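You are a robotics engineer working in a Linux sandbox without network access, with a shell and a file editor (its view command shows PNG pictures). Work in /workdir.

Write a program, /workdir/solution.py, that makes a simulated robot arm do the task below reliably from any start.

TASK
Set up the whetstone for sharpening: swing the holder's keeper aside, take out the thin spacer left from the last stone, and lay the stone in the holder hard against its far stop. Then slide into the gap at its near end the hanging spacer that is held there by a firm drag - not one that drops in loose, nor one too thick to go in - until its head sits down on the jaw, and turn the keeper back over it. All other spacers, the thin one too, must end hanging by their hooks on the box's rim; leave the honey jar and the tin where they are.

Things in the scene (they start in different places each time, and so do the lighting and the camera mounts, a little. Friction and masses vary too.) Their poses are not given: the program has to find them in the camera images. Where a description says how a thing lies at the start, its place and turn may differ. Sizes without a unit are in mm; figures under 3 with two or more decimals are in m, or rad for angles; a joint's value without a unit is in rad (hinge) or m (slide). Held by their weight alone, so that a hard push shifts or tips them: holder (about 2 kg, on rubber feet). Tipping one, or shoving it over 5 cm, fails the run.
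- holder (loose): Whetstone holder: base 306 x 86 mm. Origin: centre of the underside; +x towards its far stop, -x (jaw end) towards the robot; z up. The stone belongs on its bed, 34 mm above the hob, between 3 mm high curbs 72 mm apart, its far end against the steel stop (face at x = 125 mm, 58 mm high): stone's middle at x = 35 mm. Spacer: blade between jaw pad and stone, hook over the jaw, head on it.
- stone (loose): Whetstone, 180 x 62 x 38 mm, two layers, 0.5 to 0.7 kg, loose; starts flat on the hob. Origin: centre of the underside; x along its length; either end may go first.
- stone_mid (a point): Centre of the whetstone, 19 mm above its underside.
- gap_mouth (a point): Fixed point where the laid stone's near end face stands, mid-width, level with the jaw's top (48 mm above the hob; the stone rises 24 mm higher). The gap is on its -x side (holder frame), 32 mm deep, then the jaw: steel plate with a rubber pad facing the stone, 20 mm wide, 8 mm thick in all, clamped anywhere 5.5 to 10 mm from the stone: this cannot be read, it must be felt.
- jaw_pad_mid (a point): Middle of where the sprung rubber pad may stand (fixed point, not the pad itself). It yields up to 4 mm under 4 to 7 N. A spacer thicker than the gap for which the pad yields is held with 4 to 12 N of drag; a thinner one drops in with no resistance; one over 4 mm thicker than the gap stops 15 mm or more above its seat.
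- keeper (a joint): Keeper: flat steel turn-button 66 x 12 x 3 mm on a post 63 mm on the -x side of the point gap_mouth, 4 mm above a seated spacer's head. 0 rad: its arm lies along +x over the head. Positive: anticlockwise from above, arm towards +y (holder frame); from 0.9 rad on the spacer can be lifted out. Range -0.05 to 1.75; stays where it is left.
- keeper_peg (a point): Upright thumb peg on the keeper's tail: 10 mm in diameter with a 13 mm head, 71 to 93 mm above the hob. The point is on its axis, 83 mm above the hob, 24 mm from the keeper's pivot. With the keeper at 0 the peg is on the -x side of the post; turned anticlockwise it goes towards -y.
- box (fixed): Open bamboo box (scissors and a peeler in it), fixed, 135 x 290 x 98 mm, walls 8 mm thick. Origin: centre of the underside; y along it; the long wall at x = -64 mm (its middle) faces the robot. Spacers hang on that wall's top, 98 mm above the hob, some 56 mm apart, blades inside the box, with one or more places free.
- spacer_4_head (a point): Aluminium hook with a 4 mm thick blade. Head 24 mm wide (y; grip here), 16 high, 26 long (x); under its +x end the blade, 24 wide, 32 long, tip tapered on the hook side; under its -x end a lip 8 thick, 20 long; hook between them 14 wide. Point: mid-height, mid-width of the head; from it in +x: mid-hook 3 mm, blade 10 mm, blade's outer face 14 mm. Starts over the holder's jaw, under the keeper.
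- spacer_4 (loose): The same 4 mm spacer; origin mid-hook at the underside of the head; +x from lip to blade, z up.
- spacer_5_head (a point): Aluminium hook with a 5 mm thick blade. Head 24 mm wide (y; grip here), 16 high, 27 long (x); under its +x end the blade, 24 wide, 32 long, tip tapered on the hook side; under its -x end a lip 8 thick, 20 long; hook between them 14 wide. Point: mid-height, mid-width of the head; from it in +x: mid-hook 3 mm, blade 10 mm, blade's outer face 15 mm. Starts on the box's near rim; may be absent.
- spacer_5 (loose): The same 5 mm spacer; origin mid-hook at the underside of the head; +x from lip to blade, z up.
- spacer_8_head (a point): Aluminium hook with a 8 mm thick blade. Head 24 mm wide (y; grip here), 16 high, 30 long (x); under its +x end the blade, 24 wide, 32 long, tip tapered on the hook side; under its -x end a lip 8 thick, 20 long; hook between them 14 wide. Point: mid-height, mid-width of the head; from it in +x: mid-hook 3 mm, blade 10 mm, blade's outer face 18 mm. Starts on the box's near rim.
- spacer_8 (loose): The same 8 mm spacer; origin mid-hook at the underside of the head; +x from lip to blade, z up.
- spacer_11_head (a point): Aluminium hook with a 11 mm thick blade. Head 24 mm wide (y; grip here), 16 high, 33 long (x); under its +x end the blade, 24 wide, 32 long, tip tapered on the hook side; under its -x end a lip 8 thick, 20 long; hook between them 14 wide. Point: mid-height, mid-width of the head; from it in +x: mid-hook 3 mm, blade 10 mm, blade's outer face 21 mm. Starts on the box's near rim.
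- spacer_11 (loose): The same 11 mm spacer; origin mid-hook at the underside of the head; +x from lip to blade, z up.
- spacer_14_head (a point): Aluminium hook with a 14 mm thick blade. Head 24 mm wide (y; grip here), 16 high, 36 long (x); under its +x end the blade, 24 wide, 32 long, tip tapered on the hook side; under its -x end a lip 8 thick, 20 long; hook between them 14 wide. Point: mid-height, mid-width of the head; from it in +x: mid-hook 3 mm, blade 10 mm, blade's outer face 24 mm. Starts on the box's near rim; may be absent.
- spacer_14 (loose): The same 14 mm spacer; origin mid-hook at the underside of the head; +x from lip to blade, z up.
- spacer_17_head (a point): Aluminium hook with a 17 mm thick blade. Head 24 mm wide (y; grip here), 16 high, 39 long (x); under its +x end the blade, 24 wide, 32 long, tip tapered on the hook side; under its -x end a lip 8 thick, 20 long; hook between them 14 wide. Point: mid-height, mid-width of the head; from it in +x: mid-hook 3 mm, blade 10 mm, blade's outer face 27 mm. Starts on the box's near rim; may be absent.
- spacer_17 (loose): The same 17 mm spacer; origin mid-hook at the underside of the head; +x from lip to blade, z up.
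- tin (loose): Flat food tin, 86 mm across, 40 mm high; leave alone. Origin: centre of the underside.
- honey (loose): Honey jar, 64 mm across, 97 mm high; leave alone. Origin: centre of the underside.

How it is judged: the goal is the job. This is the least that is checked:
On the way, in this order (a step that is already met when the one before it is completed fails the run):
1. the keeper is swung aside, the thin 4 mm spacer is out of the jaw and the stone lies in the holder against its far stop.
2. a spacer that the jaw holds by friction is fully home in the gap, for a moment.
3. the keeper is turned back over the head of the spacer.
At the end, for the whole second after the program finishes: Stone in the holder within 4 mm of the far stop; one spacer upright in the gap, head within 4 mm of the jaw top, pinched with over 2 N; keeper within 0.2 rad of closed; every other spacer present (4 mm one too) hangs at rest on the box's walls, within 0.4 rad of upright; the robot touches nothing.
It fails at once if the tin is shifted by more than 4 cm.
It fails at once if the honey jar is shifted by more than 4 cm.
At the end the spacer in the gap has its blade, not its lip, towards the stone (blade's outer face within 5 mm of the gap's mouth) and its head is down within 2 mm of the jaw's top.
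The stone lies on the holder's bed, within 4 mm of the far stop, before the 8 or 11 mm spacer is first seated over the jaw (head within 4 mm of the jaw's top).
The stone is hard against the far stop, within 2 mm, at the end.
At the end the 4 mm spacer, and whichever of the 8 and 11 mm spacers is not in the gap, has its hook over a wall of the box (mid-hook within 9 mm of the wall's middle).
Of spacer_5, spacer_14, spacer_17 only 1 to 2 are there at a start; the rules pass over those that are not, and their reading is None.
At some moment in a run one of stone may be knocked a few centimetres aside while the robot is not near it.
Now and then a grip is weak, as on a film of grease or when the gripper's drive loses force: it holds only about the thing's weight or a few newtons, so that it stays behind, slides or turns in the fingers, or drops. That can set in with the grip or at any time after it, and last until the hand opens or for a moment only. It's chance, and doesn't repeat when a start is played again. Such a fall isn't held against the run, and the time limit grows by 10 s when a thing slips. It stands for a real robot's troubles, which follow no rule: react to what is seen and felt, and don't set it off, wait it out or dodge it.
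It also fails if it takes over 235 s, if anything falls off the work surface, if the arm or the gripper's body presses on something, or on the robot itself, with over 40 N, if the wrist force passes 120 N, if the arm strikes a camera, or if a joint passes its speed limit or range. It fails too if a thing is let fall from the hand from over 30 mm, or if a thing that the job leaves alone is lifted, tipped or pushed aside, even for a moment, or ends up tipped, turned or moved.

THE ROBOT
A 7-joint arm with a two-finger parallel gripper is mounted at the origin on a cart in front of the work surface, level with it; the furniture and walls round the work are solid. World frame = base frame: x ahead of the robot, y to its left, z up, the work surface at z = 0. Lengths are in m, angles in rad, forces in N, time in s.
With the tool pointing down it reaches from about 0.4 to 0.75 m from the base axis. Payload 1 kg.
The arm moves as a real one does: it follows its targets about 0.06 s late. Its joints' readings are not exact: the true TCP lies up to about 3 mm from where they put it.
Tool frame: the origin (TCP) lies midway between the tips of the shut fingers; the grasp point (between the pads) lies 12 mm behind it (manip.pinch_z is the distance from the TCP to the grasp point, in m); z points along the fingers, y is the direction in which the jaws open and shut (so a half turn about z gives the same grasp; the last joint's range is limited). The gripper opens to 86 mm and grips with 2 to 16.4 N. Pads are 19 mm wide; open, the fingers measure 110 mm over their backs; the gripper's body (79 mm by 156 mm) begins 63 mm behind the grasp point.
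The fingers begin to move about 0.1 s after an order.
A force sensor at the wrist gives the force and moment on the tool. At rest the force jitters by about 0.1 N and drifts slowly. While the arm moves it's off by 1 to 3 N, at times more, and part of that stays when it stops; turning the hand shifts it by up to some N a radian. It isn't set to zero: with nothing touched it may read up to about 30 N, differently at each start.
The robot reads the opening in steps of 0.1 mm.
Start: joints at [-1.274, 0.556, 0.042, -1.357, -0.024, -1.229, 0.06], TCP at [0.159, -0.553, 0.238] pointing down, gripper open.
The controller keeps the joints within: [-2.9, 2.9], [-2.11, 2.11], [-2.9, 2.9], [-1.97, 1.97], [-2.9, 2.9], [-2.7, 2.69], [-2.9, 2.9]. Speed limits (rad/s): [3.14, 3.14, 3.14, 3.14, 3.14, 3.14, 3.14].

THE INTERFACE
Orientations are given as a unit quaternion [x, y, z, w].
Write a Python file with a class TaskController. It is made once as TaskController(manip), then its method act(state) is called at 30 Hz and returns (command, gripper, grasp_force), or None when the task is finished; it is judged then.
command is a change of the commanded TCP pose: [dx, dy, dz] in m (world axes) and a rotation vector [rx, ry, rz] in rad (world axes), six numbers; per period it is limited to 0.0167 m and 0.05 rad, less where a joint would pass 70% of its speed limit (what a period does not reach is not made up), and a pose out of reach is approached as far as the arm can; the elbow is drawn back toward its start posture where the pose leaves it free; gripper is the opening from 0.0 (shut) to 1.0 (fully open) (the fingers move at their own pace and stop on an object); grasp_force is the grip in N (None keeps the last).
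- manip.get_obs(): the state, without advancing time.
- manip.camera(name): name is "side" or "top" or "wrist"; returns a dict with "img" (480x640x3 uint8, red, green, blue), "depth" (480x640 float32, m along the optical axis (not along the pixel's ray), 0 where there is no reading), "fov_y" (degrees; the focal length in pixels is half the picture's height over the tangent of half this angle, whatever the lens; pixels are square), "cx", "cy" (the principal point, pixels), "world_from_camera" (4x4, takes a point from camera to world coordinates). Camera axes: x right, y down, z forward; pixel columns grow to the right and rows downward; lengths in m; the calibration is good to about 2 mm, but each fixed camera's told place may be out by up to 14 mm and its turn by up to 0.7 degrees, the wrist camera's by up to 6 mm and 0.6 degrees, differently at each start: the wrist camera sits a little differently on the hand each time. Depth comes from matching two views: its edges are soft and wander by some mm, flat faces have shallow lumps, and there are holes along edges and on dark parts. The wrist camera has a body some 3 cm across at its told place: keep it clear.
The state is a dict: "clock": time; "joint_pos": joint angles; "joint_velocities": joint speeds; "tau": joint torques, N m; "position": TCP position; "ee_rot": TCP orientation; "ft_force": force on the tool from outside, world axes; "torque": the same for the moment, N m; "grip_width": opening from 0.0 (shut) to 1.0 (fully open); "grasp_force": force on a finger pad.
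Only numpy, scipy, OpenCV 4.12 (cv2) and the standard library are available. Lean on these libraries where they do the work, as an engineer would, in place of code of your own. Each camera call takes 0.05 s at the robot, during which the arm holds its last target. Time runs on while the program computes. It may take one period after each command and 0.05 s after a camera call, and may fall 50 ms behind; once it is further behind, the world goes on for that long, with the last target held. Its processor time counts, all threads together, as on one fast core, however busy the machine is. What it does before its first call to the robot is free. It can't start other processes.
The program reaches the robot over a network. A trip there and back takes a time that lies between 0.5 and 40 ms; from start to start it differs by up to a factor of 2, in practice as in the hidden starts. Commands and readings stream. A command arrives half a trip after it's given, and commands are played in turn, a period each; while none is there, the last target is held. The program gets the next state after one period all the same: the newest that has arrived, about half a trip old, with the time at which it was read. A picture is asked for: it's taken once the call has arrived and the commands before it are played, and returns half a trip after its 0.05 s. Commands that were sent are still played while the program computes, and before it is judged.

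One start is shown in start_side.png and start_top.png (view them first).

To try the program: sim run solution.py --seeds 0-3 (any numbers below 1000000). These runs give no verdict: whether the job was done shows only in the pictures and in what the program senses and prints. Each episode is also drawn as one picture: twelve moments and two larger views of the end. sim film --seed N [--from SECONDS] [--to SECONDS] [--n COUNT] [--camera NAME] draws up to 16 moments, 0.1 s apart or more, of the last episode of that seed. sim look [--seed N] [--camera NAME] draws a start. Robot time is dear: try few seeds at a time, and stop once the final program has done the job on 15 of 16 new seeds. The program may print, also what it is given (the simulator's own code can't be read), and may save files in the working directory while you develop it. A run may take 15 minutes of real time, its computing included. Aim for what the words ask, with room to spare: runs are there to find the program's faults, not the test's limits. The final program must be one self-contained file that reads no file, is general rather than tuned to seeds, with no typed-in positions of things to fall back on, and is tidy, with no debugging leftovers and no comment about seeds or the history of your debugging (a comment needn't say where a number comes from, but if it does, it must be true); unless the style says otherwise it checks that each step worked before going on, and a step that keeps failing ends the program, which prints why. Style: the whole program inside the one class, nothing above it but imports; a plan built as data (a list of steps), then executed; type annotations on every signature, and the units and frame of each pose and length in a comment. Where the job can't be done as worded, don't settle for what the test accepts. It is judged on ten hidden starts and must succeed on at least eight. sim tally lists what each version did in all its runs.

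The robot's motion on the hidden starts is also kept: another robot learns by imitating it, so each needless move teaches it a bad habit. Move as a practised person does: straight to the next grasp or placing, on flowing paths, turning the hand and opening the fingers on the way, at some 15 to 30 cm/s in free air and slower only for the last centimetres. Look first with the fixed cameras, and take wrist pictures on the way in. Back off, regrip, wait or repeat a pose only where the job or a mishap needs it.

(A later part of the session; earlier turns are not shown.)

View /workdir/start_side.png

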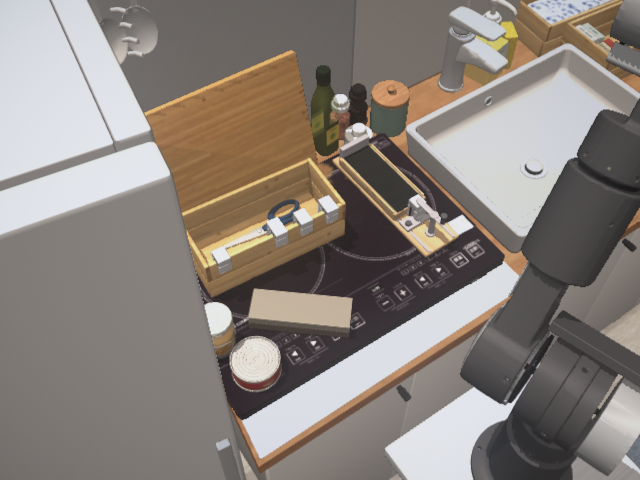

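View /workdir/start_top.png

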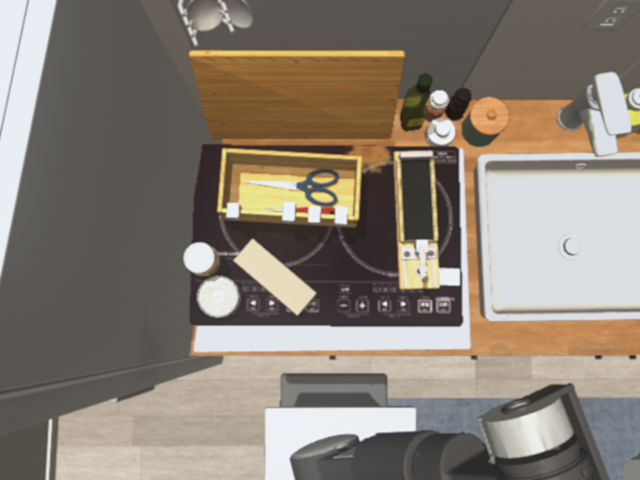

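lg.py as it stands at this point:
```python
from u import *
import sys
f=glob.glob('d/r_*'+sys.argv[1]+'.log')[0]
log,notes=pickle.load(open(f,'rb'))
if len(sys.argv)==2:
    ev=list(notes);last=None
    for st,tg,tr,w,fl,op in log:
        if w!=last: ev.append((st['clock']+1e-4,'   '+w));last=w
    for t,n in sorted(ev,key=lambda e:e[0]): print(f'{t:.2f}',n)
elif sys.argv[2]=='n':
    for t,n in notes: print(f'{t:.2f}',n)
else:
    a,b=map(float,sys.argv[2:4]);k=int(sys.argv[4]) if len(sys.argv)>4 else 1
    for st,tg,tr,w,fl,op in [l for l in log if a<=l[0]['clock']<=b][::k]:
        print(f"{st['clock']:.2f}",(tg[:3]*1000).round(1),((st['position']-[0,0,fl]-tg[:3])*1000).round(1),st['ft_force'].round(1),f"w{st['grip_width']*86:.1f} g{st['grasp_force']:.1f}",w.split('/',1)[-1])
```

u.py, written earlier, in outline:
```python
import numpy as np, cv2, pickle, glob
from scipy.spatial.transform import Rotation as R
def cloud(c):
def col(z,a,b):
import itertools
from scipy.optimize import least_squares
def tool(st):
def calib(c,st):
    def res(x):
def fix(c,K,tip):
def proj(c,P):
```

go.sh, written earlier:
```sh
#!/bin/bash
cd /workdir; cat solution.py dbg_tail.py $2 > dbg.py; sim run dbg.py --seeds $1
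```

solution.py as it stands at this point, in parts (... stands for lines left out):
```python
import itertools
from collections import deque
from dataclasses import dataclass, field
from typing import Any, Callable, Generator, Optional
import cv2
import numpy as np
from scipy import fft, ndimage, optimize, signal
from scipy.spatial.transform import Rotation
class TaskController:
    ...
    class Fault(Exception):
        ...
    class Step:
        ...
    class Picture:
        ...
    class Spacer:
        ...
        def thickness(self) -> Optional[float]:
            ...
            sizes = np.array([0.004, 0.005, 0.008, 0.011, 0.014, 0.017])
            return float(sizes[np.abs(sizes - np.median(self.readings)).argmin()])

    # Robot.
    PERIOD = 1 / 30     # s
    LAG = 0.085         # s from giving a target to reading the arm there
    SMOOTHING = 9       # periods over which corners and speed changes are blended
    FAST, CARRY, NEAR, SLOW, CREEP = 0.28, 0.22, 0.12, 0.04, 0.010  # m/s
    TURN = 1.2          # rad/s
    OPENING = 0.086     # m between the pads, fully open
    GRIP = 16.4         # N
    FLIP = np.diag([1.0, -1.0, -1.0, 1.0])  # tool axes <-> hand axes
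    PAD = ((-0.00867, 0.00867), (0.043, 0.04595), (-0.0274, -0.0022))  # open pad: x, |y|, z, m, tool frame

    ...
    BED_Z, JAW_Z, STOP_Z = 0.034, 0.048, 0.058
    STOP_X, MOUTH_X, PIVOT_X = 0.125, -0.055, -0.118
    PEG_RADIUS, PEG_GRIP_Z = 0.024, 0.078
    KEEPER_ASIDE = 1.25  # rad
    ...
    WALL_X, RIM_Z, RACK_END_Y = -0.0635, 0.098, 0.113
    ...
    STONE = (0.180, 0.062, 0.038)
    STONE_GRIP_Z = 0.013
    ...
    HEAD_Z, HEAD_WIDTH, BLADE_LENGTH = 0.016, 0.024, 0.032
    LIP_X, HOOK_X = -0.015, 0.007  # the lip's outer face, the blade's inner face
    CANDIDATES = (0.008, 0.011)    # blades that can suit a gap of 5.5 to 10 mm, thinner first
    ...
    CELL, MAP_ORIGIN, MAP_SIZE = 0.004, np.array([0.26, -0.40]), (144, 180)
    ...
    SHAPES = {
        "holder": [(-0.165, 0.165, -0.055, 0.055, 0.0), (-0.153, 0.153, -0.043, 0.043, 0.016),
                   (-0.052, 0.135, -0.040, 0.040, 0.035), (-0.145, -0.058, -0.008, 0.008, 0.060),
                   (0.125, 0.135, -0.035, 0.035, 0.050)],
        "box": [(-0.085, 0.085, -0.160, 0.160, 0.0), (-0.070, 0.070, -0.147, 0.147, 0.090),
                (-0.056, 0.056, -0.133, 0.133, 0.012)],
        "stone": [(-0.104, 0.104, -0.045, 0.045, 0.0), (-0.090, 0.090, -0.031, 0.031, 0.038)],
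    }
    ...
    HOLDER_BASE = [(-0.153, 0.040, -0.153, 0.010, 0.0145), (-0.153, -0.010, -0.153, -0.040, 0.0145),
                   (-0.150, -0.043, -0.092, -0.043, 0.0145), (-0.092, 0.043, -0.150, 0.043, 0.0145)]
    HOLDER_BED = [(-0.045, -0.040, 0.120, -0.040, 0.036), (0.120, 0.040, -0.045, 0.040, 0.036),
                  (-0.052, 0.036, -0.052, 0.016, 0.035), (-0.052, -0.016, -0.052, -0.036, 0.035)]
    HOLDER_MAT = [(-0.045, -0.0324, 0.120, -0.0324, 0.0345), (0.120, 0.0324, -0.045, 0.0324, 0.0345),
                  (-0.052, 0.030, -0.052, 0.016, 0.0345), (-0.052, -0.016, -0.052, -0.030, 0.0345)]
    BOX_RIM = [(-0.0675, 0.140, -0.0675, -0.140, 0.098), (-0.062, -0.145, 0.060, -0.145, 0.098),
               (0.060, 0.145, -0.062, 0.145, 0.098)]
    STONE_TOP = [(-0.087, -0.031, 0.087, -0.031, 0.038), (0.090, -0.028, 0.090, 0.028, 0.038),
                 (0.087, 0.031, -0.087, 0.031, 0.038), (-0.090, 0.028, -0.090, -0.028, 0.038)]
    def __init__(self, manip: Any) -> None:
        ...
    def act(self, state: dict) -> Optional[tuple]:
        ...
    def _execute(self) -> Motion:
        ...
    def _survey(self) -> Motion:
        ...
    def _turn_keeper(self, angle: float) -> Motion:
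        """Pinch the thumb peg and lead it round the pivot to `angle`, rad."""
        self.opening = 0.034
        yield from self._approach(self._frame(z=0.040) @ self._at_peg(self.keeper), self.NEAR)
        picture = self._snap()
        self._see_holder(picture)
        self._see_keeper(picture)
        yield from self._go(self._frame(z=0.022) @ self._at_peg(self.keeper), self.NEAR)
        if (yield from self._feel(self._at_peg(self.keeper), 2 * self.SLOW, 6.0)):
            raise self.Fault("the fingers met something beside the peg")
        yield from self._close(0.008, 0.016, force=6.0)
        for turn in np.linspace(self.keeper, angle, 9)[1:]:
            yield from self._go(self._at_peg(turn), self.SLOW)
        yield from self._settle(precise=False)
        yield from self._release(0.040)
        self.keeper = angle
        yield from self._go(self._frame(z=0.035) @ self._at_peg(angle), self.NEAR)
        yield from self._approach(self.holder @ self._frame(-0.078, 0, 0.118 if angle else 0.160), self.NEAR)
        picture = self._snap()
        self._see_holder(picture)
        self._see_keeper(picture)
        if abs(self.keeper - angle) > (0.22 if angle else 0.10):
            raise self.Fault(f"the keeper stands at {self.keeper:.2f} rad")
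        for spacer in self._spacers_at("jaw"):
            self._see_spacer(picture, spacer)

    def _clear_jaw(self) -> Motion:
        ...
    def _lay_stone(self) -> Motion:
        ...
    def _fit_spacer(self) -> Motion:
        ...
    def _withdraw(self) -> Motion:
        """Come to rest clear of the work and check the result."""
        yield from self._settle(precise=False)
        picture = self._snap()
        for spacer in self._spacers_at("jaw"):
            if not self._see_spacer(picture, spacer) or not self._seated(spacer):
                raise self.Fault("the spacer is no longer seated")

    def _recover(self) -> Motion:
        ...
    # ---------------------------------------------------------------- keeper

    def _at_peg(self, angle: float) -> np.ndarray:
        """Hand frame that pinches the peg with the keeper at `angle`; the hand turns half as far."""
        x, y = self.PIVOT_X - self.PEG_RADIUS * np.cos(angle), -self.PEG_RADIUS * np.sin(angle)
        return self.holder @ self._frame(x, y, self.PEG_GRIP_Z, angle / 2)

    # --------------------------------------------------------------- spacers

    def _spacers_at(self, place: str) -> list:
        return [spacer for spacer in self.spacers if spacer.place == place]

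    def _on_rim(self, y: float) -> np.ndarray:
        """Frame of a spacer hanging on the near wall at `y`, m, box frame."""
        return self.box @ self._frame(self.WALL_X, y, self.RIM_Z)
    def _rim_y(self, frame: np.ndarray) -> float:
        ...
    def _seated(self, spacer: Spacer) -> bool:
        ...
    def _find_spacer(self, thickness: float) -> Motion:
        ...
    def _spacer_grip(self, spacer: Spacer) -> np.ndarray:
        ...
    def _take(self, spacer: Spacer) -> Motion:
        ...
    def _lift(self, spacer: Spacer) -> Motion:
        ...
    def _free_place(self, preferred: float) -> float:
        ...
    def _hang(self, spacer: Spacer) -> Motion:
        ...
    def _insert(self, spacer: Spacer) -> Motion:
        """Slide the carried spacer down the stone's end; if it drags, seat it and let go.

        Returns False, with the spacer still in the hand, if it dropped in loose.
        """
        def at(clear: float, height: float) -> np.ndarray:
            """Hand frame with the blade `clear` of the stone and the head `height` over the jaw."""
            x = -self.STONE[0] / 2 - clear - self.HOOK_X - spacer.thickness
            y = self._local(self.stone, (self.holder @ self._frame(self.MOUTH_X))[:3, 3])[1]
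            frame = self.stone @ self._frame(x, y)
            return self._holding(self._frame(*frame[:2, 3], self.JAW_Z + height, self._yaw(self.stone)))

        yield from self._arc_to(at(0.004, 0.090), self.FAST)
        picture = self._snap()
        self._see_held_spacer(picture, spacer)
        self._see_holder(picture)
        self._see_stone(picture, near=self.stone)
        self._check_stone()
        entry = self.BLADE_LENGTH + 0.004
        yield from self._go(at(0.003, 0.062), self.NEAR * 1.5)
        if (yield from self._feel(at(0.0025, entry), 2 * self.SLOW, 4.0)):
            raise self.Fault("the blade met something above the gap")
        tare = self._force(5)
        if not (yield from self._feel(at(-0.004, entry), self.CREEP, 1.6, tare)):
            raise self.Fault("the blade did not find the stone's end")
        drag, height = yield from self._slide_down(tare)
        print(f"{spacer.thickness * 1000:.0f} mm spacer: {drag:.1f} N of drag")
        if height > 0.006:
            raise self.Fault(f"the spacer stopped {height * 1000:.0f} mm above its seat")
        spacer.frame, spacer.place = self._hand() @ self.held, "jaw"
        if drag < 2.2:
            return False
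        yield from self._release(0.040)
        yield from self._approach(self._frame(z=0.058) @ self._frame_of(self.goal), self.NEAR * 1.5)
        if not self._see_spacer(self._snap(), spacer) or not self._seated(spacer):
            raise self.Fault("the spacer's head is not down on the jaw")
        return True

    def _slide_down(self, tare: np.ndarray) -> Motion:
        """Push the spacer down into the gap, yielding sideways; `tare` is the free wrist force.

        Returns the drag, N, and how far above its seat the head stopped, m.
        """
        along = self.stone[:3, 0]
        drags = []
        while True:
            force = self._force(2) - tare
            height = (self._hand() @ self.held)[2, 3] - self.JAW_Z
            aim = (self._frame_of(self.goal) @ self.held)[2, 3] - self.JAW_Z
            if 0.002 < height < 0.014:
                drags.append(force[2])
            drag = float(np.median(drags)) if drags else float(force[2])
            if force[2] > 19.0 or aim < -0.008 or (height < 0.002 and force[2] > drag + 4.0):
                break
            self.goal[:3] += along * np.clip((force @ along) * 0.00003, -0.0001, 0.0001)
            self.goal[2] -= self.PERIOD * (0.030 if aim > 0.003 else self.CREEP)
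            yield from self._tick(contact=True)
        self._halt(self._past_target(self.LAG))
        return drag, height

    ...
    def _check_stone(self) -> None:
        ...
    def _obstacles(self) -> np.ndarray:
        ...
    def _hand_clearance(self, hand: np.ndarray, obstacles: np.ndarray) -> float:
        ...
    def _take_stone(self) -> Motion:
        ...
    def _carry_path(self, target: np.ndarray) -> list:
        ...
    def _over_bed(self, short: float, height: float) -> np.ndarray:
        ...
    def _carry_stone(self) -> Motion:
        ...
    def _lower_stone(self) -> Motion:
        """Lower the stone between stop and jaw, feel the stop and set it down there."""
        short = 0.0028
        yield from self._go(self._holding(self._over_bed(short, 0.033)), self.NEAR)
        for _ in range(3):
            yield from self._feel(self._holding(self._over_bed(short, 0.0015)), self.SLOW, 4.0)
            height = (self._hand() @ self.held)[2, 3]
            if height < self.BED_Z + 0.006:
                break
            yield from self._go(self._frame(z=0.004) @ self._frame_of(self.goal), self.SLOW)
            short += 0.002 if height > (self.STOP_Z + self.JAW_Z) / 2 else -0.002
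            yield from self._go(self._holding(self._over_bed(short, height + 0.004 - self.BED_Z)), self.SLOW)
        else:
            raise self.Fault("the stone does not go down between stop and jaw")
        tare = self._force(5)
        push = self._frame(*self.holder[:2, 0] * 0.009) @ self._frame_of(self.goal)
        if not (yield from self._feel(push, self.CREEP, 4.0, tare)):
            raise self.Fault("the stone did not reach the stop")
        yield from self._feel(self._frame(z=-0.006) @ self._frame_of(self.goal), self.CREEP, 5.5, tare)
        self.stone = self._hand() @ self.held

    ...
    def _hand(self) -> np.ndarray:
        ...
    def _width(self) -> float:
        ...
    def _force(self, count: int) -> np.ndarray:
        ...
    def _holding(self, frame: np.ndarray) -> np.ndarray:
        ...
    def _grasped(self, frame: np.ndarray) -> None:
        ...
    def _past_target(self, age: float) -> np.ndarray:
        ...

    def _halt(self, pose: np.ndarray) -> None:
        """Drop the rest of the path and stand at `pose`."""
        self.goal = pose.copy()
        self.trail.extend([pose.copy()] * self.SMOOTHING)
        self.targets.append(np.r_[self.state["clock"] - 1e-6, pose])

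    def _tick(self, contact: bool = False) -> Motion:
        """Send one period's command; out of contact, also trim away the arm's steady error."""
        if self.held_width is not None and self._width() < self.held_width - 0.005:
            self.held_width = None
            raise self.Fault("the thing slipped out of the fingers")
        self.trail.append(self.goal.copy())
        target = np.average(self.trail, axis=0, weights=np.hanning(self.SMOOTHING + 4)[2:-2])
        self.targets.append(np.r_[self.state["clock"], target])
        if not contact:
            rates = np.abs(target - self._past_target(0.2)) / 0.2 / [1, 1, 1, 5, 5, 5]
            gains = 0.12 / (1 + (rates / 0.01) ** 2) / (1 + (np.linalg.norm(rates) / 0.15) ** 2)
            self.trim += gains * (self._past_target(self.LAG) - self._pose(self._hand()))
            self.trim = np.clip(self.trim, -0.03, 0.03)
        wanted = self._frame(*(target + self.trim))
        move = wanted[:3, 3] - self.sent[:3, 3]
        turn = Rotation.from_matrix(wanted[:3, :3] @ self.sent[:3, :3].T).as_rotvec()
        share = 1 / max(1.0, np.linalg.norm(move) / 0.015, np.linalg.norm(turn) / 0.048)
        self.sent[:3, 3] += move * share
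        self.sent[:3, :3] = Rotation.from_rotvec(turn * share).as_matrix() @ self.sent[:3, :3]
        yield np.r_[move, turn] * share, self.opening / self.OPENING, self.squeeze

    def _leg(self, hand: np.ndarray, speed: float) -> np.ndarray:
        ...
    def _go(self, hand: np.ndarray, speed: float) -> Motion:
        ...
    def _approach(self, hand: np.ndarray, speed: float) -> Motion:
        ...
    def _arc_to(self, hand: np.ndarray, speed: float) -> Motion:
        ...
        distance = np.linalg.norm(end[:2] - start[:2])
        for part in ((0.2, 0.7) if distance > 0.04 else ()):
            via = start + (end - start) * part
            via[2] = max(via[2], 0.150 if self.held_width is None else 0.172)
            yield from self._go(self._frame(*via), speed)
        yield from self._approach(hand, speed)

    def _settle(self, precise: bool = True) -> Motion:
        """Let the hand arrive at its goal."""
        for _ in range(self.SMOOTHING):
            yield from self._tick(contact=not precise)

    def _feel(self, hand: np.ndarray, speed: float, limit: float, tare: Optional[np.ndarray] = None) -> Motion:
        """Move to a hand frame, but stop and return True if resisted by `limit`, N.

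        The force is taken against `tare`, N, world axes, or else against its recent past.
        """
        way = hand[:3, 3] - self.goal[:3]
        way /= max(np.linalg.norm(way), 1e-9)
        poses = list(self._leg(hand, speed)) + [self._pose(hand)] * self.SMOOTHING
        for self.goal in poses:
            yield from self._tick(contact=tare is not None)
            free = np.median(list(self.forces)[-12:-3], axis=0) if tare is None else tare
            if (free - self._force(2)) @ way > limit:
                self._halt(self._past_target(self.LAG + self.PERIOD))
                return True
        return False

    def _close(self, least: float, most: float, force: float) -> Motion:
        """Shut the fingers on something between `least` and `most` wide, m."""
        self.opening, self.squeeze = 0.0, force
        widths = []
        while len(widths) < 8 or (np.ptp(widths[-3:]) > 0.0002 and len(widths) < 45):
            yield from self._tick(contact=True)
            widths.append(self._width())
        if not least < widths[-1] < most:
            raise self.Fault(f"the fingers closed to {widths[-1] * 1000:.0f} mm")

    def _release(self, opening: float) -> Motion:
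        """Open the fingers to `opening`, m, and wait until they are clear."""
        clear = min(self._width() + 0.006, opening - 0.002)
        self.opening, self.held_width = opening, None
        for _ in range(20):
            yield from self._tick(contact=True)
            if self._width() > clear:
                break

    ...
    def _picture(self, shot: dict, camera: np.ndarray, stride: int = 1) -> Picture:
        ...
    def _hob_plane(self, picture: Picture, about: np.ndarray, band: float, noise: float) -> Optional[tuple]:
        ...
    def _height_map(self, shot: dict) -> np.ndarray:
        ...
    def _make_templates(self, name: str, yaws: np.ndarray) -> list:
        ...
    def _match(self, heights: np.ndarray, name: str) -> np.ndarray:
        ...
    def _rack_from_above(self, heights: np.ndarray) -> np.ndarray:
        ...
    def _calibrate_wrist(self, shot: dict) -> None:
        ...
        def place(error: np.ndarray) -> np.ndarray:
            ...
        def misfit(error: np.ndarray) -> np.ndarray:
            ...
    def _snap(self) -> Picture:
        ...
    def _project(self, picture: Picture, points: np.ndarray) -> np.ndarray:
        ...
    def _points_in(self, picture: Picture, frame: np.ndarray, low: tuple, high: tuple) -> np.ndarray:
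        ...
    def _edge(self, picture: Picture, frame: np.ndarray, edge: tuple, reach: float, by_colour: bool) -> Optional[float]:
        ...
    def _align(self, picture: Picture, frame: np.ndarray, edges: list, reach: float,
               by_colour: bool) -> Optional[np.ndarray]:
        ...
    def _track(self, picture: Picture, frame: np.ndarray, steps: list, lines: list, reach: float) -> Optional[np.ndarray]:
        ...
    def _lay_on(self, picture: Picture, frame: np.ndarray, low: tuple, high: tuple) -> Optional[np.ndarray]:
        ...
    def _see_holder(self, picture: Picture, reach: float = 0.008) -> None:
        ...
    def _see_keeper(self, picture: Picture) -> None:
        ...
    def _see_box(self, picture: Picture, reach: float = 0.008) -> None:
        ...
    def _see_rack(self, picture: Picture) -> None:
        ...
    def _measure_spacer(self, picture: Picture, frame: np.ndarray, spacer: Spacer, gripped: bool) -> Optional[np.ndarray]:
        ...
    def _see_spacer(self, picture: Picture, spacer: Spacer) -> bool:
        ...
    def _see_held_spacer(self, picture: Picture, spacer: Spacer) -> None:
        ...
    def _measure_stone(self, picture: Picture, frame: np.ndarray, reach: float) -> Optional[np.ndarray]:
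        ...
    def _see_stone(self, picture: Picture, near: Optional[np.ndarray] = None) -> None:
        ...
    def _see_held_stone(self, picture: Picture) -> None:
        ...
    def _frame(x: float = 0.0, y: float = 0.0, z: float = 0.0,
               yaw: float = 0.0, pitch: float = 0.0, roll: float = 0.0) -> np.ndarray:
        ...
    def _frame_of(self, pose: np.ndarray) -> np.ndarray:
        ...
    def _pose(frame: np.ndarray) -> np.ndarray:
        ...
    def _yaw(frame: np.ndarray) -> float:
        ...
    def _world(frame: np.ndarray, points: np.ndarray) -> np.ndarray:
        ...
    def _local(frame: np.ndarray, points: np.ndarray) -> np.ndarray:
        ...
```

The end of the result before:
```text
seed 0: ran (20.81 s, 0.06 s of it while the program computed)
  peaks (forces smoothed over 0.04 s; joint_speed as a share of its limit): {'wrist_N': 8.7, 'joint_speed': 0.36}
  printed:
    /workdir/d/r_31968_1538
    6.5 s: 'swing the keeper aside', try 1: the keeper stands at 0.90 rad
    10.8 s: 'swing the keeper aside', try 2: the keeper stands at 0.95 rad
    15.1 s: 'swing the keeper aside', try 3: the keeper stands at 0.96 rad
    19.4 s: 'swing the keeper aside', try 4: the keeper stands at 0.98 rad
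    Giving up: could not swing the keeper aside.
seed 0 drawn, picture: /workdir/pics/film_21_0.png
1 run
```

```bash
cd /workdir; python3 lg.py 1538 | head -30; python3 lg.py 1538 3.2 6.6 2; cat > pv.py <<'E'
from u import *
import sys
pics=pickle.load(open(glob.glob('d/r_*'+sys.argv[1]+'.pics')[0],'rb'))
ids=list(map(int,sys.argv[2:])) or range(2,min(len(pics),18))
ims=[]
for i in ids:
    n,t,w,c=pics[i];im=c['img'][...,::-1].copy();cv2.putText(im,f'{i} {t:.1f} {w}',(5,20),0,.6,(0,255,0),2);ims.append(im)
k=4 if len(ims)>9 else 3
while len(ims)%k: ims.append(ims[0]*0)
im=np.vstack([np.hstack(ims[i:i+k]) for i in range(0,len(ims),k)])
cv2.imwrite('o.png',cv2.resize(im,None,fx=.75,fy=.75,interpolation=cv2.INTER_AREA) if k==4 else im)
E
python3 pv.py 1538 2 3 4
```

View /workdir/o.png

```text
0.00    survey/approach/go
1.89    survey/approach
2.06 _see_holder [ 0.5429 -0.1713  0.     -0.1376  0.      0.    ] 0.0004
2.06    turn_keeper/approach/go
2.90    turn_keeper/approach
3.07 _see_holder [ 0.5427 -0.1713  0.     -0.1376  0.      0.    ] 0.0004
3.07 _see_keeper 0.002
3.07    turn_keeper/go
3.30    turn_keeper/feel
3.87    turn_keeper/close
4.23    turn_keeper/go
5.03    turn_keeper/settle
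5.33    turn_keeper/release
5.53    turn_keeper/go
5.83    turn_keeper/approach/go
6.37    turn_keeper/approach
6.53 _see_holder [ 0.5433 -0.1706  0.     -0.1376  0.      0.    ] 0.0002
6.53 _see_keeper 0.8974
6.53    recover/release
6.80    recover/go
7.13    turn_keeper/approach/go
7.73    turn_keeper/approach
7.90 _see_holder [ 0.5429 -0.1708  0.     -0.1376  0.      0.    ] 0.0003
7.90 _see_keeper 0.9653
7.90    turn_keeper/go
8.13    turn_keeper/feel
8.70    turn_keeper/close
9.07    turn_keeper/go
9.33    turn_keeper/settle
9.63    turn_keeper/release
3.20 [ 402.2 -151.8  116.5] [ 2.4 -1.1  3.4] [  2.1   5.7 -10.2] w34.0 g0.0 go
3.27 [ 402.2 -151.8  112.9] [ 2.4 -1.6  6.4] [ 2.6  5.5 -9.1] w34.0 g0.0 go
3.33 [ 402.1 -151.8  107.2] [ 1.4 -0.9  9.3] [  2.2   5.8 -10. ] w34.0 g0.0 feel
3.40 [ 402.1 -151.8  100.7] [ 1.5 -1.  11.2] [ 1.9  5.4 -9.2] w34.0 g0.0 feel
3.47 [ 402.  -151.9   94.6] [ 0.5 -0.5 10.4] [ 1.9  6.1 -9.9] w34.0 g0.0 feel
3.53 [ 402.  -151.9   89. ] [-0.5  0.1  8.8] [  2.5   6.1 -11. ] w34.0 g0.0 feel
3.60 [ 402.  -151.9   84. ] [-0.7  0.2  7.7] [  1.7   5.7 -10.9] w34.0 g0.0 feel
3.67 [ 402.  -151.9   80.3] [-0.5  0.2  6. ] [  2.1   5.7 -10.3] w34.0 g0.0 feel
3.73 [ 402.  -151.9   78.5] [-0.6  0.2  3.3] [  2.3   5.8 -10.6] w34.0 g0.0 feel
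3.80 [ 402.  -151.9   78. ] [-0.7  0.2  0.9] [  2.3   5.5 -10.4] w34.0 g0.0 feel
3.87 [ 402.  -151.9   78. ] [-0.5  0.1  0. ] [  2.2   5.6 -10.4] w34.0 g0.0 close
3.93 [ 402.  -151.9   78. ] [-0.  -0.2  0.3] [  1.9   5.8 -10.3] w34.0 g0.0 close
4.00 [ 402.  -151.9   78. ] [-0.1 -0.2  0.1] [  1.7   6.  -10.2] w33.3 g0.0 close
4.07 [ 402.  -151.9   78. ] [-0.2 -0.2  0.2] [ 1.9  6.1 -9.6] w25.3 g0.0 close
4.13 [ 402.  -151.9   78. ] [ 0.  -0.2  0.2] [ 2.5  5.4 -9.8] w14.1 g0.0 close
4.20 [ 402.  -151.9   78. ] [ 0.  -0.2  0.2] [  2.3   6.  -10. ] w12.5 g6.0 close
4.27 [ 402.  -152.1   78. ] [ 0.  -0.   0.2] [ 2.4  6.  -9.8] w12.5 g6.0 go
4.33 [ 402.  -152.9   78. ] [0.1 0.8 0.2] [  2.2   5.9 -10. ] w12.5 g6.0 go
4.40 [ 402.  -154.6   78. ] [0.1 2.5 0.2] [  1.9   6.  -10. ] w12.5 g6.0 go
4.47 [ 402.1 -156.8   78. ] [-0.1  4.1  0.2] [ 3.   7.7 -9.7] w12.5 g6.0 go
4.53 [ 402.4 -159.3   78. ] [-0.6  5.   0. ] [ 2.6  9.4 -5.4] w12.5 g6.0 go
4.60 [ 402.9 -161.7   78. ] [-1.3  5.4 -0.3] [ 1.6  9.9 -1.7] w12.5 g6.0 go
4.67 [ 403.7 -164.    78. ] [-2.   5.1 -0.7] [ 1.1  8.9 -3.3] w12.5 g6.0 go
4.73 [ 404.8 -166.3   78. ] [-2.6  5.2 -0.8] [ 1.1  9.1 -2.8] w12.5 g6.0 go
4.80 [ 406.1 -168.4   78. ] [-3.4  5.  -1. ] [ 0.5  9.3 -3.9] w12.5 g6.0 go
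4.87 [ 407.5 -170.4   78. ] [-4.2  5.  -1.1] [ 0.9  8.9 -3.3] w12.5 g6.0 go
4.93 [ 409.2 -172.2   78. ] [-5.   4.9 -1.3] [ 1.5  9.9 -3.1] w12.5 g6.0 go
5.00 [ 411.1 -173.8   78. ] [-6.1  4.9 -1.5] [ 1.5  8.8 -2.3] w12.5 g6.0 go
5.07 [ 412.9 -175.2   78. ] [-7.   4.8 -1.6] [ 1.6  8.4 -3.2] w12.5 g6.0 settle
5.13 [ 414.3 -176.1   78. ] [-7.3  4.3 -1.8] [ 0.1  8.5 -3.1] w12.5 g6.0 settle
5.20 [ 415.  -176.5   78. ] [-7.   3.5 -1.9] [ 0.4  8.  -3.8] w12.5 g6.0 settle
5.27 [ 415.2 -176.6   78. ] [-6.6  2.9 -1.8] [ 0.7  7.9 -4.3] w12.5 g6.0 settle
5.33 [ 415.2 -176.6   78. ] [-6.3  2.7 -1.8] [ 0.4  8.2 -6. ] w12.5 g6.0 release
5.40 [ 415.2 -176.6   78. ] [-6.2  2.6 -1.7] [-0.4  8.3 -7.5] w12.5 g6.0 release
5.47 [ 415.2 -176.6   78. ] [-5.6  2.1 -1.6] [ -0.7   6.8 -10. ] w13.2 g1.0 release
5.53 [ 415.2 -176.6   78.2] [-1.6 -0.  -0.6] [  2.6   4.4 -10. ] w21.2 g0.0 go
5.60 [ 415.2 -176.6   79.7] [ 0.7 -0.3 -1.1] [ 1.9  5.2 -9.8] w32.2 g0.0 go
5.67 [ 415.2 -176.6   83.5] [ 0.8 -0.4 -4.9] [  2.6   5.4 -10.1] w38.1 g0.0 go
5.73 [ 415.2 -176.6   89.8] [-0.7 -0.5 -9.6] [  2.5   4.8 -10. ] w39.5 g0.0 go
5.80 [ 415.2 -176.6   97.4] [ -1.6  -0.4 -12.3] [  1.9   5.2 -10.8] w39.9 g0.0 go
5.87 [ 415.7 -176.5  104.6] [ -1.1  -0.7 -11.3] [  2.4   4.6 -10. ] w40.0 g0.0 approach/go
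5.93 [ 417.8 -175.8  110. ] [-1.9 -1.4 -7.9] [ 2.8  5.6 -9.4] w40.0 g0.0 approach/go
6.00 [ 422.  -174.4  113. ] [-4.7 -2.6 -3.4] [ 2.5  5.7 -9.2] w40.0 g0.0 approach/go
6.07 [ 427.8 -172.6  114.2] [-7.3 -3.5  0.1] [ 1.7  5.6 -9.4] w40.0 g0.0 approach/go
6.13 [ 434.  -170.6  114.9] [-8.3 -3.6  3.3] [ 0.7  5.  -9.9] w40.0 g0.0 approach/go
6.20 [ 440.3 -168.6  115.5] [-6.9 -3.8  5.4] [ 2.3  5.1 -9. ] w40.0 g0.0 approach/go
6.27 [ 446.6 -166.6  116.1] [-7.1 -3.1  4.8] [  1.    4.9 -10.3] w40.0 g0.0 approach/go
6.33 [ 452.9 -164.6  116.7] [-7.4 -2.9  4.4] [ 1.4  4.9 -9.4] w40.0 g0.0 approach/go
6.40 [ 458.6 -162.8  117.3] [-6.7 -2.7  4.3] [  1.8   5.5 -10.6] w40.0 g0.0 approach
6.47 [ 462.8 -161.4  117.7] [-4.7 -1.8  4.2] [  1.4   5.2 -10. ] w40.0 g0.0 approach
6.53 [ 463.6 -161.3  122.2] [0. 0. 0.] [ 1.8  5.1 -9.9] w40.0 g0.0 release
```

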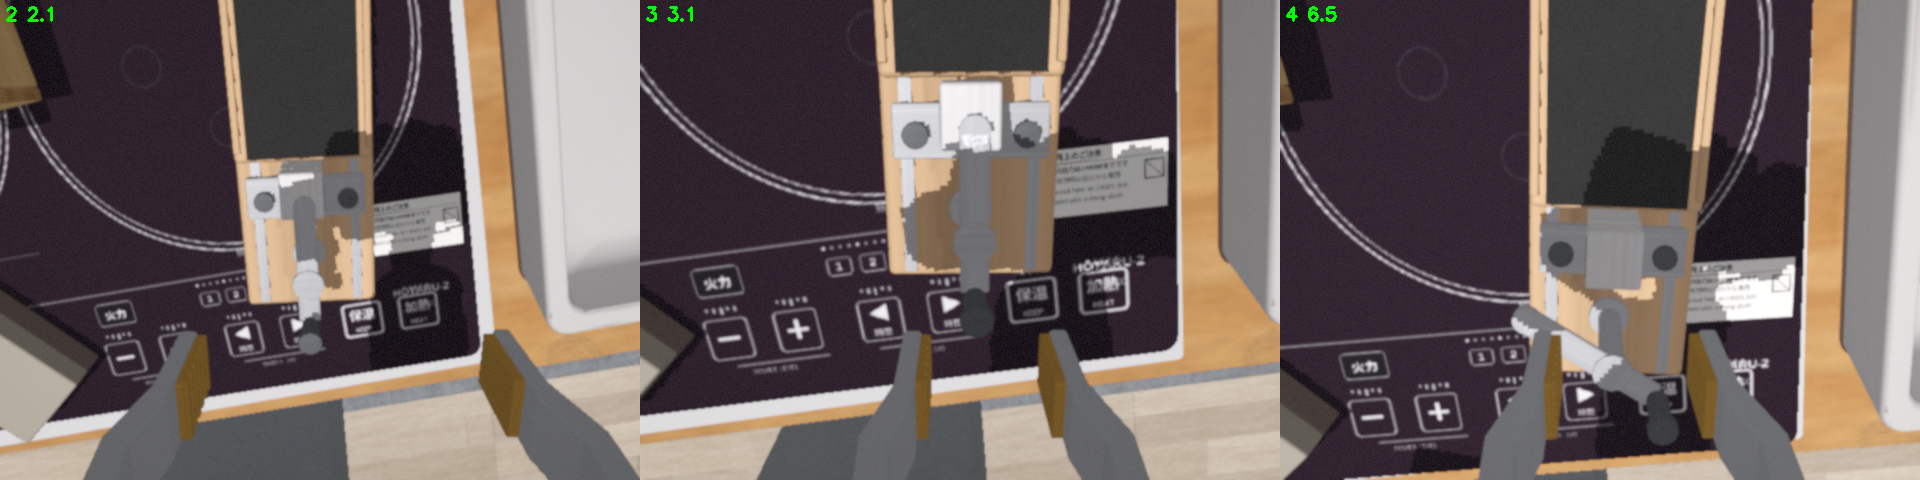

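```bash
cd /workdir; python3 - <<'E'
from u import *
from solution import TaskController as TC
log,notes=pickle.load(open(glob.glob('d/r_*1538.log')[0],'rb'))
for st,tg,tr,w,fl,op in log[::3]:
    if 3.9<st['clock']<5.8 or 8.9<st['clock']<10:
        H=tool(st)@TC.FLIP;p=TC._pose(H)
        print(round(st['clock'],2),((p-tg)*1000).round(1),(tr*1000).round(1),st['ft_force'].round(1),st['torque'].round(2),st['joint_pos'].round(3),w)
E
```

```text
3.97 [ 0.  -0.3  0.7 -0.4 -0.3 -0.3] [-0.   3.5 -2.1 -0.1  8.1  2.1] [  2.1   5.7 -10. ] [ 0.12 -0.06  0.  ] [-0.201  0.56  -0.143 -1.958  0.128 -0.632 -0.289] turn_keeper/close
4.07 [-0.2 -0.2  0.5 -0.5  0.3 -0.1] [-0.   3.5 -2.1 -0.1  8.1  2.1] [ 1.9  6.1 -9.6] [ 0.14 -0.02  0.01] [-0.201  0.56  -0.143 -1.959  0.128 -0.632 -0.289] turn_keeper/close
4.17 [ 0.  -0.2  0.6 -0.5 -0.1 -0.2] [-0.   3.5 -2.1 -0.1  8.1  2.1] [ 2.2  5.9 -9.7] [ 0.15 -0.08  0.01] [-0.201  0.56  -0.143 -1.958  0.128 -0.632 -0.289] turn_keeper/close
4.27 [ 0.  -0.   0.6 -4.9 -0.2 -0.2] [-0.   3.6 -2.1  0.   8.1  2.1] [ 2.4  6.  -9.8] [ 0.14 -0.07  0.01] [-0.201  0.56  -0.143 -1.958  0.128 -0.632 -0.289] turn_keeper/go
4.37 [  0.1   1.6   0.6 -31.7  -0.2  -0.2] [-0.1  3.6 -2.2  0.1  8.2  2.2] [  2.1   6.  -10.3] [ 0.13 -0.08 -0.03] [-0.201  0.56  -0.143 -1.958  0.128 -0.632 -0.295] turn_keeper/go
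4.47 [ -0.1   4.1   0.5 -68.   -0.6   0.9] [-0.1  3.6 -2.2  0.1  8.3  2.1] [ 3.   7.7 -9.7] [ 0.4  -0.21 -0.  ] [-0.205  0.56  -0.141 -1.958  0.129 -0.632 -0.328] turn_keeper/go
4.57 [ -0.9   5.3   0.3 -79.    1.7   1.7] [-0.   3.5 -2.2  0.1  8.2  1.8] [ 2.2  9.6 -3.2] [0.81 0.02 0.03] [-0.219  0.559 -0.13  -1.958  0.118 -0.634 -0.391] turn_keeper/go
4.67 [ -2.    5.1  -0.3 -80.4   3.1   2. ] [ 0.1  3.5 -2.2  0.2  7.7  1.5] [ 1.1  8.9 -3.3] [0.85 0.09 0.04] [-0.239  0.558 -0.113 -1.958  0.102 -0.635 -0.46 ] turn_keeper/go
4.77 [ -3.    5.1  -0.6 -80.3   3.7   2.6] [ 0.2  3.5 -2.   0.2  7.1  1.1] [-0.   8.7 -3.2] [0.84 0.22 0.04] [-0.26   0.555 -0.093 -1.959  0.083 -0.636 -0.528] turn_keeper/go
4.87 [ -4.2   5.   -0.8 -80.6   3.9   3.2] [ 0.3  3.4 -1.8  0.2  6.4  0.6] [ 0.9  8.9 -3.3] [0.82 0.16 0.04] [-0.282  0.553 -0.072 -1.959  0.065 -0.637 -0.594] turn_keeper/go
4.97 [ -5.5   4.9  -1.  -80.9   4.    4. ] [ 0.3  3.4 -1.6  0.2  5.8 -0. ] [ 1.3  9.1 -2.5] [0.81 0.08 0.03] [-0.302  0.552 -0.052 -1.958  0.047 -0.638 -0.66 ] turn_keeper/go
5.07 [ -7.    4.8  -1.3 -76.5   4.4   5. ] [ 0.4  3.4 -1.5  0.2  5.5 -0.3] [ 1.6  8.4 -3.2] [0.76 0.01 0.02] [-0.32   0.551 -0.032 -1.957  0.03  -0.64  -0.725] turn_keeper/settle
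5.17 [ -7.2   3.9  -1.5 -50.3   5.5   6.9] [ 0.4  3.4 -1.5  0.2  5.5 -0.3] [ 0.1  7.4 -3.4] [0.73 0.19 0.01] [-0.336  0.551 -0.014 -1.954  0.014 -0.645 -0.786] turn_keeper/settle
5.27 [ -6.6   2.9  -1.5 -17.3   5.8   7.9] [ 0.4  3.4 -1.5  0.2  5.5 -0.3] [ 0.7  7.9 -4.3] [0.69 0.23 0.03] [-0.345  0.551 -0.005 -1.952  0.006 -0.648 -0.824] turn_keeper/settle
5.37 [-6.2  2.7 -1.4 -4.2  5.7  7.8] [ 0.4  3.4 -1.5  0.2  5.5 -0.3] [ 0.3  7.9 -6.6] [0.57 0.26 0.02] [-0.346  0.552 -0.004 -1.951  0.005 -0.649 -0.836] turn_keeper/release
5.47 [-5.6  2.1 -1.2 -2.7  5.1  6.9] [ 0.4  3.4 -1.5  0.2  5.5 -0.3] [ -0.7   6.8 -10. ] [ 0.33  0.32 -0.04] [-0.346  0.552 -0.004 -1.949  0.005 -0.649 -0.838] turn_keeper/release
5.57 [-0.  -0.5  0.   0.3 -2.7 -2.7] [ 0.6  3.4 -1.5  0.3  5.9  0.1] [ 2.3  4.5 -9.5] [ 0.07 -0.13 -0.03] [-0.347  0.552 -0.004 -1.941  0.004 -0.645 -0.841] turn_keeper/go
5.67 [ 0.8 -0.4 -4.5  2.  -2.7 -1.8] [ 0.3  3.5 -1.6 -0.4  7.   1. ] [  2.6   5.4 -10.1] [ 0.12 -0.12 -0.02] [-0.346  0.552 -0.005 -1.938  0.005 -0.648 -0.843] turn_keeper/go
5.77 [ -1.4  -0.5 -11.   -1.5   2.1   3.2] [ 0.5  3.7 -1.5 -0.3  6.9  0.6] [  2.   5. -11.] [ 0.11 -0.07 -0.02] [-0.344  0.547 -0.009 -1.934  0.009 -0.665 -0.845] turn_keeper/go
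9.0 [-0.6 -1.5 -0.7 -2.6  1.  -1.8] [-0.7  3.9 -3.6  0.4 10.6  2.5] [  2.5   3.7 -10.5] [-0.18 -0.21 -0.08] [-0.277  0.569 -0.095 -1.931  0.082 -0.645 -0.765] turn_keeper/close
9.1 [-0.7 -1.3 -0.6 -4.9  1.2 -2.3] [-0.6  4.2 -3.4  0.7 10.2  3. ] [  2.2   2.9 -12.1] [-0.35 -0.17 -0.04] [-0.276  0.569 -0.096 -1.931  0.082 -0.644 -0.765] turn_keeper/go
9.2 [ -1.6  -0.6  -0.6 -22.9   1.4  -2.3] [-0.3  4.6 -3.1  1.   9.7  3.8] [  2.3   2.2 -12.1] [-0.43 -0.13 -0.06] [-0.276  0.569 -0.096 -1.931  0.081 -0.644 -0.769] turn_keeper/go
9.3 [ -3.5   0.8  -0.6 -48.6   2.3  -1. ] [-0.1  4.8 -2.8  1.1  9.1  4.3] [  2.4   0.7 -11.7] [-0.71 -0.14 -0.08] [-0.278  0.569 -0.094 -1.931  0.08  -0.646 -0.788] turn_keeper/go
9.4 [ -5.6   1.7  -0.9 -49.6   5.8   3.2] [-0.1  4.8 -2.8  1.1  9.1  4.3] [ 1.1  2.  -6.3] [-0.49  0.01 -0.07] [-0.287  0.568 -0.082 -1.93   0.07  -0.652 -0.824] turn_keeper/settle
9.5 [ -6.    2.   -1.  -27.5   8.1   6.9] [-0.1  4.8 -2.8  1.1  9.1  4.3] [ 0.   3.2 -4.1] [-0.27  0.25 -0.06] [-0.296  0.568 -0.07  -1.928  0.06  -0.657 -0.86 ] turn_keeper/settle
9.6 [-5.6  1.6 -1.  -8.1  8.6  7.8] [-0.1  4.8 -2.8  1.1  9.1  4.3] [ 0.   3.  -3.3] [-0.25  0.3  -0.04] [-0.301  0.568 -0.065 -1.927  0.055 -0.659 -0.879] turn_keeper/settle
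9.7 [-5.5  1.5 -1.  -3.4  8.6  7.7] [-0.1  4.8 -2.8  1.1  9.1  4.3] [-0.3  2.6 -4.2] [-0.32  0.32 -0.05] [-0.301  0.568 -0.065 -1.927  0.055 -0.66  -0.883] turn_keeper/release
9.8 [-4.8  2.9 -1.7 -1.4  7.2  9.2] [-0.1  4.8 -2.8  1.1  9.1  4.3] [ 1.7  5.5 -9.8] [ 0.13 -0.07 -0.03] [-0.3    0.57  -0.063 -1.927  0.057 -0.659 -0.885] turn_keeper/release
9.9 [-3.4  2.5 -2.6  0.2  5.2  7. ] [ 1.3  3.6 -2.2  0.8  7.   1.2] [ 1.3  5.3 -9.7] [ 0.08 -0.08 -0.03] [-0.3    0.569 -0.063 -1.925  0.057 -0.658 -0.886] turn_keeper/go
```

```bash
cd /workdir; python3 - <<'E'
s=open('solution.py').read()
def rep(a,b,n=1):
    global s
    assert s.count(a)>=1,a
    s=s.replace(a,b)
rep('''force=6.0)
        for turn in np.linspace(self.keeper, angle, 9)[1:]:
            yield from self._go(self._at_peg(turn), self.SLOW)
        yield from self._settle(precise=False)
        yield from self._release(0.040)
        self.keeper = angle
        yield from self._go(self._frame(z=0.035) @ self._at_peg(angle), self.NEAR)
''','''force=4.0)
        yield from self._swing(angle)
        yield from self._release(0.040)
        yield from self._go(self._frame(z=0.035) @ self._at_peg(self.keeper), self.NEAR)
''')
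rep('''    # --------------------------------------------------------------- spacers
''','''    def _swing(self, angle: float) -> Motion:
        """Draw the pinched peg round; the arm is soft, so its target leads along the tangent."""
        sign = np.sign(angle - self.keeper)
        pivot = self.holder @ self._frame(self.PIVOT_X)
        lead = self.keeper
        while sign * (angle - self.keeper) > 0.035:
            lead += sign * self.PERIOD * (1.7 if sign * (angle - lead) > -0.10 else 0.6)
            if sign * (lead - self.keeper) > 1.0:
                raise self.Fault("the keeper does not turn")
            base = self.keeper + sign * min(sign * (lead - self.keeper), 0.3, sign * (angle - self.keeper))
            self.goal = self._pose(self._at_peg(base) @ self._frame(yaw=base / 2)
                                   @ self._frame(y=(base - lead) * self.PEG_RADIUS, yaw=-base / 2))
            yield from self._tick(pressing="xy")
            x, y, _ = self._local(pivot, self._hand()[:3, 3])
            self.keeper = float(np.arctan2(-y, -x))

    # --------------------------------------------------------------- spacers
''')
rep('''    def _tick(self, contact: bool = False) -> Motion:
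        """Send one period's command; out of contact, also trim away the arm's steady error."""''','''    def _tick(self, pressing: str = "") -> Motion:
        """Send one period's command and trim the arm's error, except along the world axes `pressing`."""''')
rep('''        if not contact:
            rates = np.abs(target - self._past_target(0.2)) / 0.2 / [1, 1, 1, 5, 5, 5]
            gains = 0.12 / (1 + (rates / 0.01) ** 2) / (1 + (np.linalg.norm(rates) / 0.15) ** 2)
            self.trim += gains * (self._past_target(self.LAG) - self._pose(self._hand()))
            self.trim = np.clip(self.trim, -0.03, 0.03)
''','''        rates = np.abs(target - self._past_target(0.2)) / 0.2 / [1, 1, 1, 5, 5, 5]
        gains = 0.12 / (1 + (rates / 0.01) ** 2) / (1 + (np.linalg.norm(rates) / 0.15) ** 2)
        gains[:3] *= [axis not in pressing for axis in "xyz"]
        self.trim = np.clip(self.trim + gains * (self._past_target(self.LAG) - self._pose(self._hand())), -0.03, 0.03)
''')
rep('''    def _settle(self, precise: bool = True) -> Motion:
        """Let the hand arrive at its goal."""
        for _ in range(self.SMOOTHING):
            yield from self._tick(contact=not precise)''','''    def _settle(self) -> Motion:
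        """Let the hand arrive at its goal."""
        for _ in range(self.SMOOTHING):
            yield from self._tick()''')
rep("self._settle(precise=False)","self._settle()")
rep("self._tick(contact=tare is not None)",'self._tick(pressing="" if tare is None else "x" if abs(way[2]) < 0.5 else "xz")')
rep('''            yield from self._tick(contact=True)
            widths''','''            yield from self._tick(pressing="xyz")
            widths''')
rep('''        """Open the fingers to `opening`, m, and wait until they are clear."""
''','''        """Stop pressing, open the fingers to `opening`, m, and wait until they are clear."""
        self._halt(self._pose(self._hand()))
        yield from self._tick(pressing="xyz")
''')
rep('''            yield from self._tick(contact=True)
            if self._width() > clear''','''            yield from self._tick(pressing="xyz")
            if self._width() > clear''')
rep('''aim < -0.008 or''','''aim < -0.020 or''')
rep('''np.clip((force @ along) * 0.00003, -0.0001, 0.0001)
            self.goal[2] -= self.PERIOD * (0.030 if aim > 0.003 else self.CREEP)
            yield from self._tick(contact=True)''','''np.clip((force @ along + 0.8) * 0.0001, -0.0003, 0.0003)
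            self.goal[2] -= self.PERIOD * (0.030 if height > 0.006 else self.CREEP)
            yield from self._tick(pressing="xz")''')
rep("0.04, 0.010  # m/s","0.04, 0.018  # m/s")
rep("at(-0.004, entry)","at(-0.010, entry)")
rep("self.holder[:2, 0] * 0.009","self.holder[:2, 0] * 0.020")
rep("self._frame(z=-0.006) @","self._frame(z=-0.012) @")
open('solution.py','w').write(s)
E
./go.sh 0
```

```text
seed 0: ran (40.78 s, 0.07 s of it while the program computed)
  peaks (forces smoothed over 0.04 s; joint_speed as a share of its limit): {'wrist_N': 16.24, 'joint_speed': 0.37}
  printed:
    /workdir/d/r_31968_1637
    19.4 s: 'lay the stone against the stop', try 1: the stone is 2.7 mm short of the stop
    8 mm spacer: 3.6 N of drag
    37.5 s: 'withdraw and check', try 1: the spacer is no longer seated
    38.1 s: 'withdraw and check', try 2: the spacer is no longer seated
    38.7 s: 'withdraw and check', try 3: the spacer is no longer seated
    39.3 s: 'withdraw and check', try 4: the spacer is no longer seated
    Giving up: could not withdraw and check.
seed 0 drawn, picture: /workdir/pics/film_22_0.png
1 run
```

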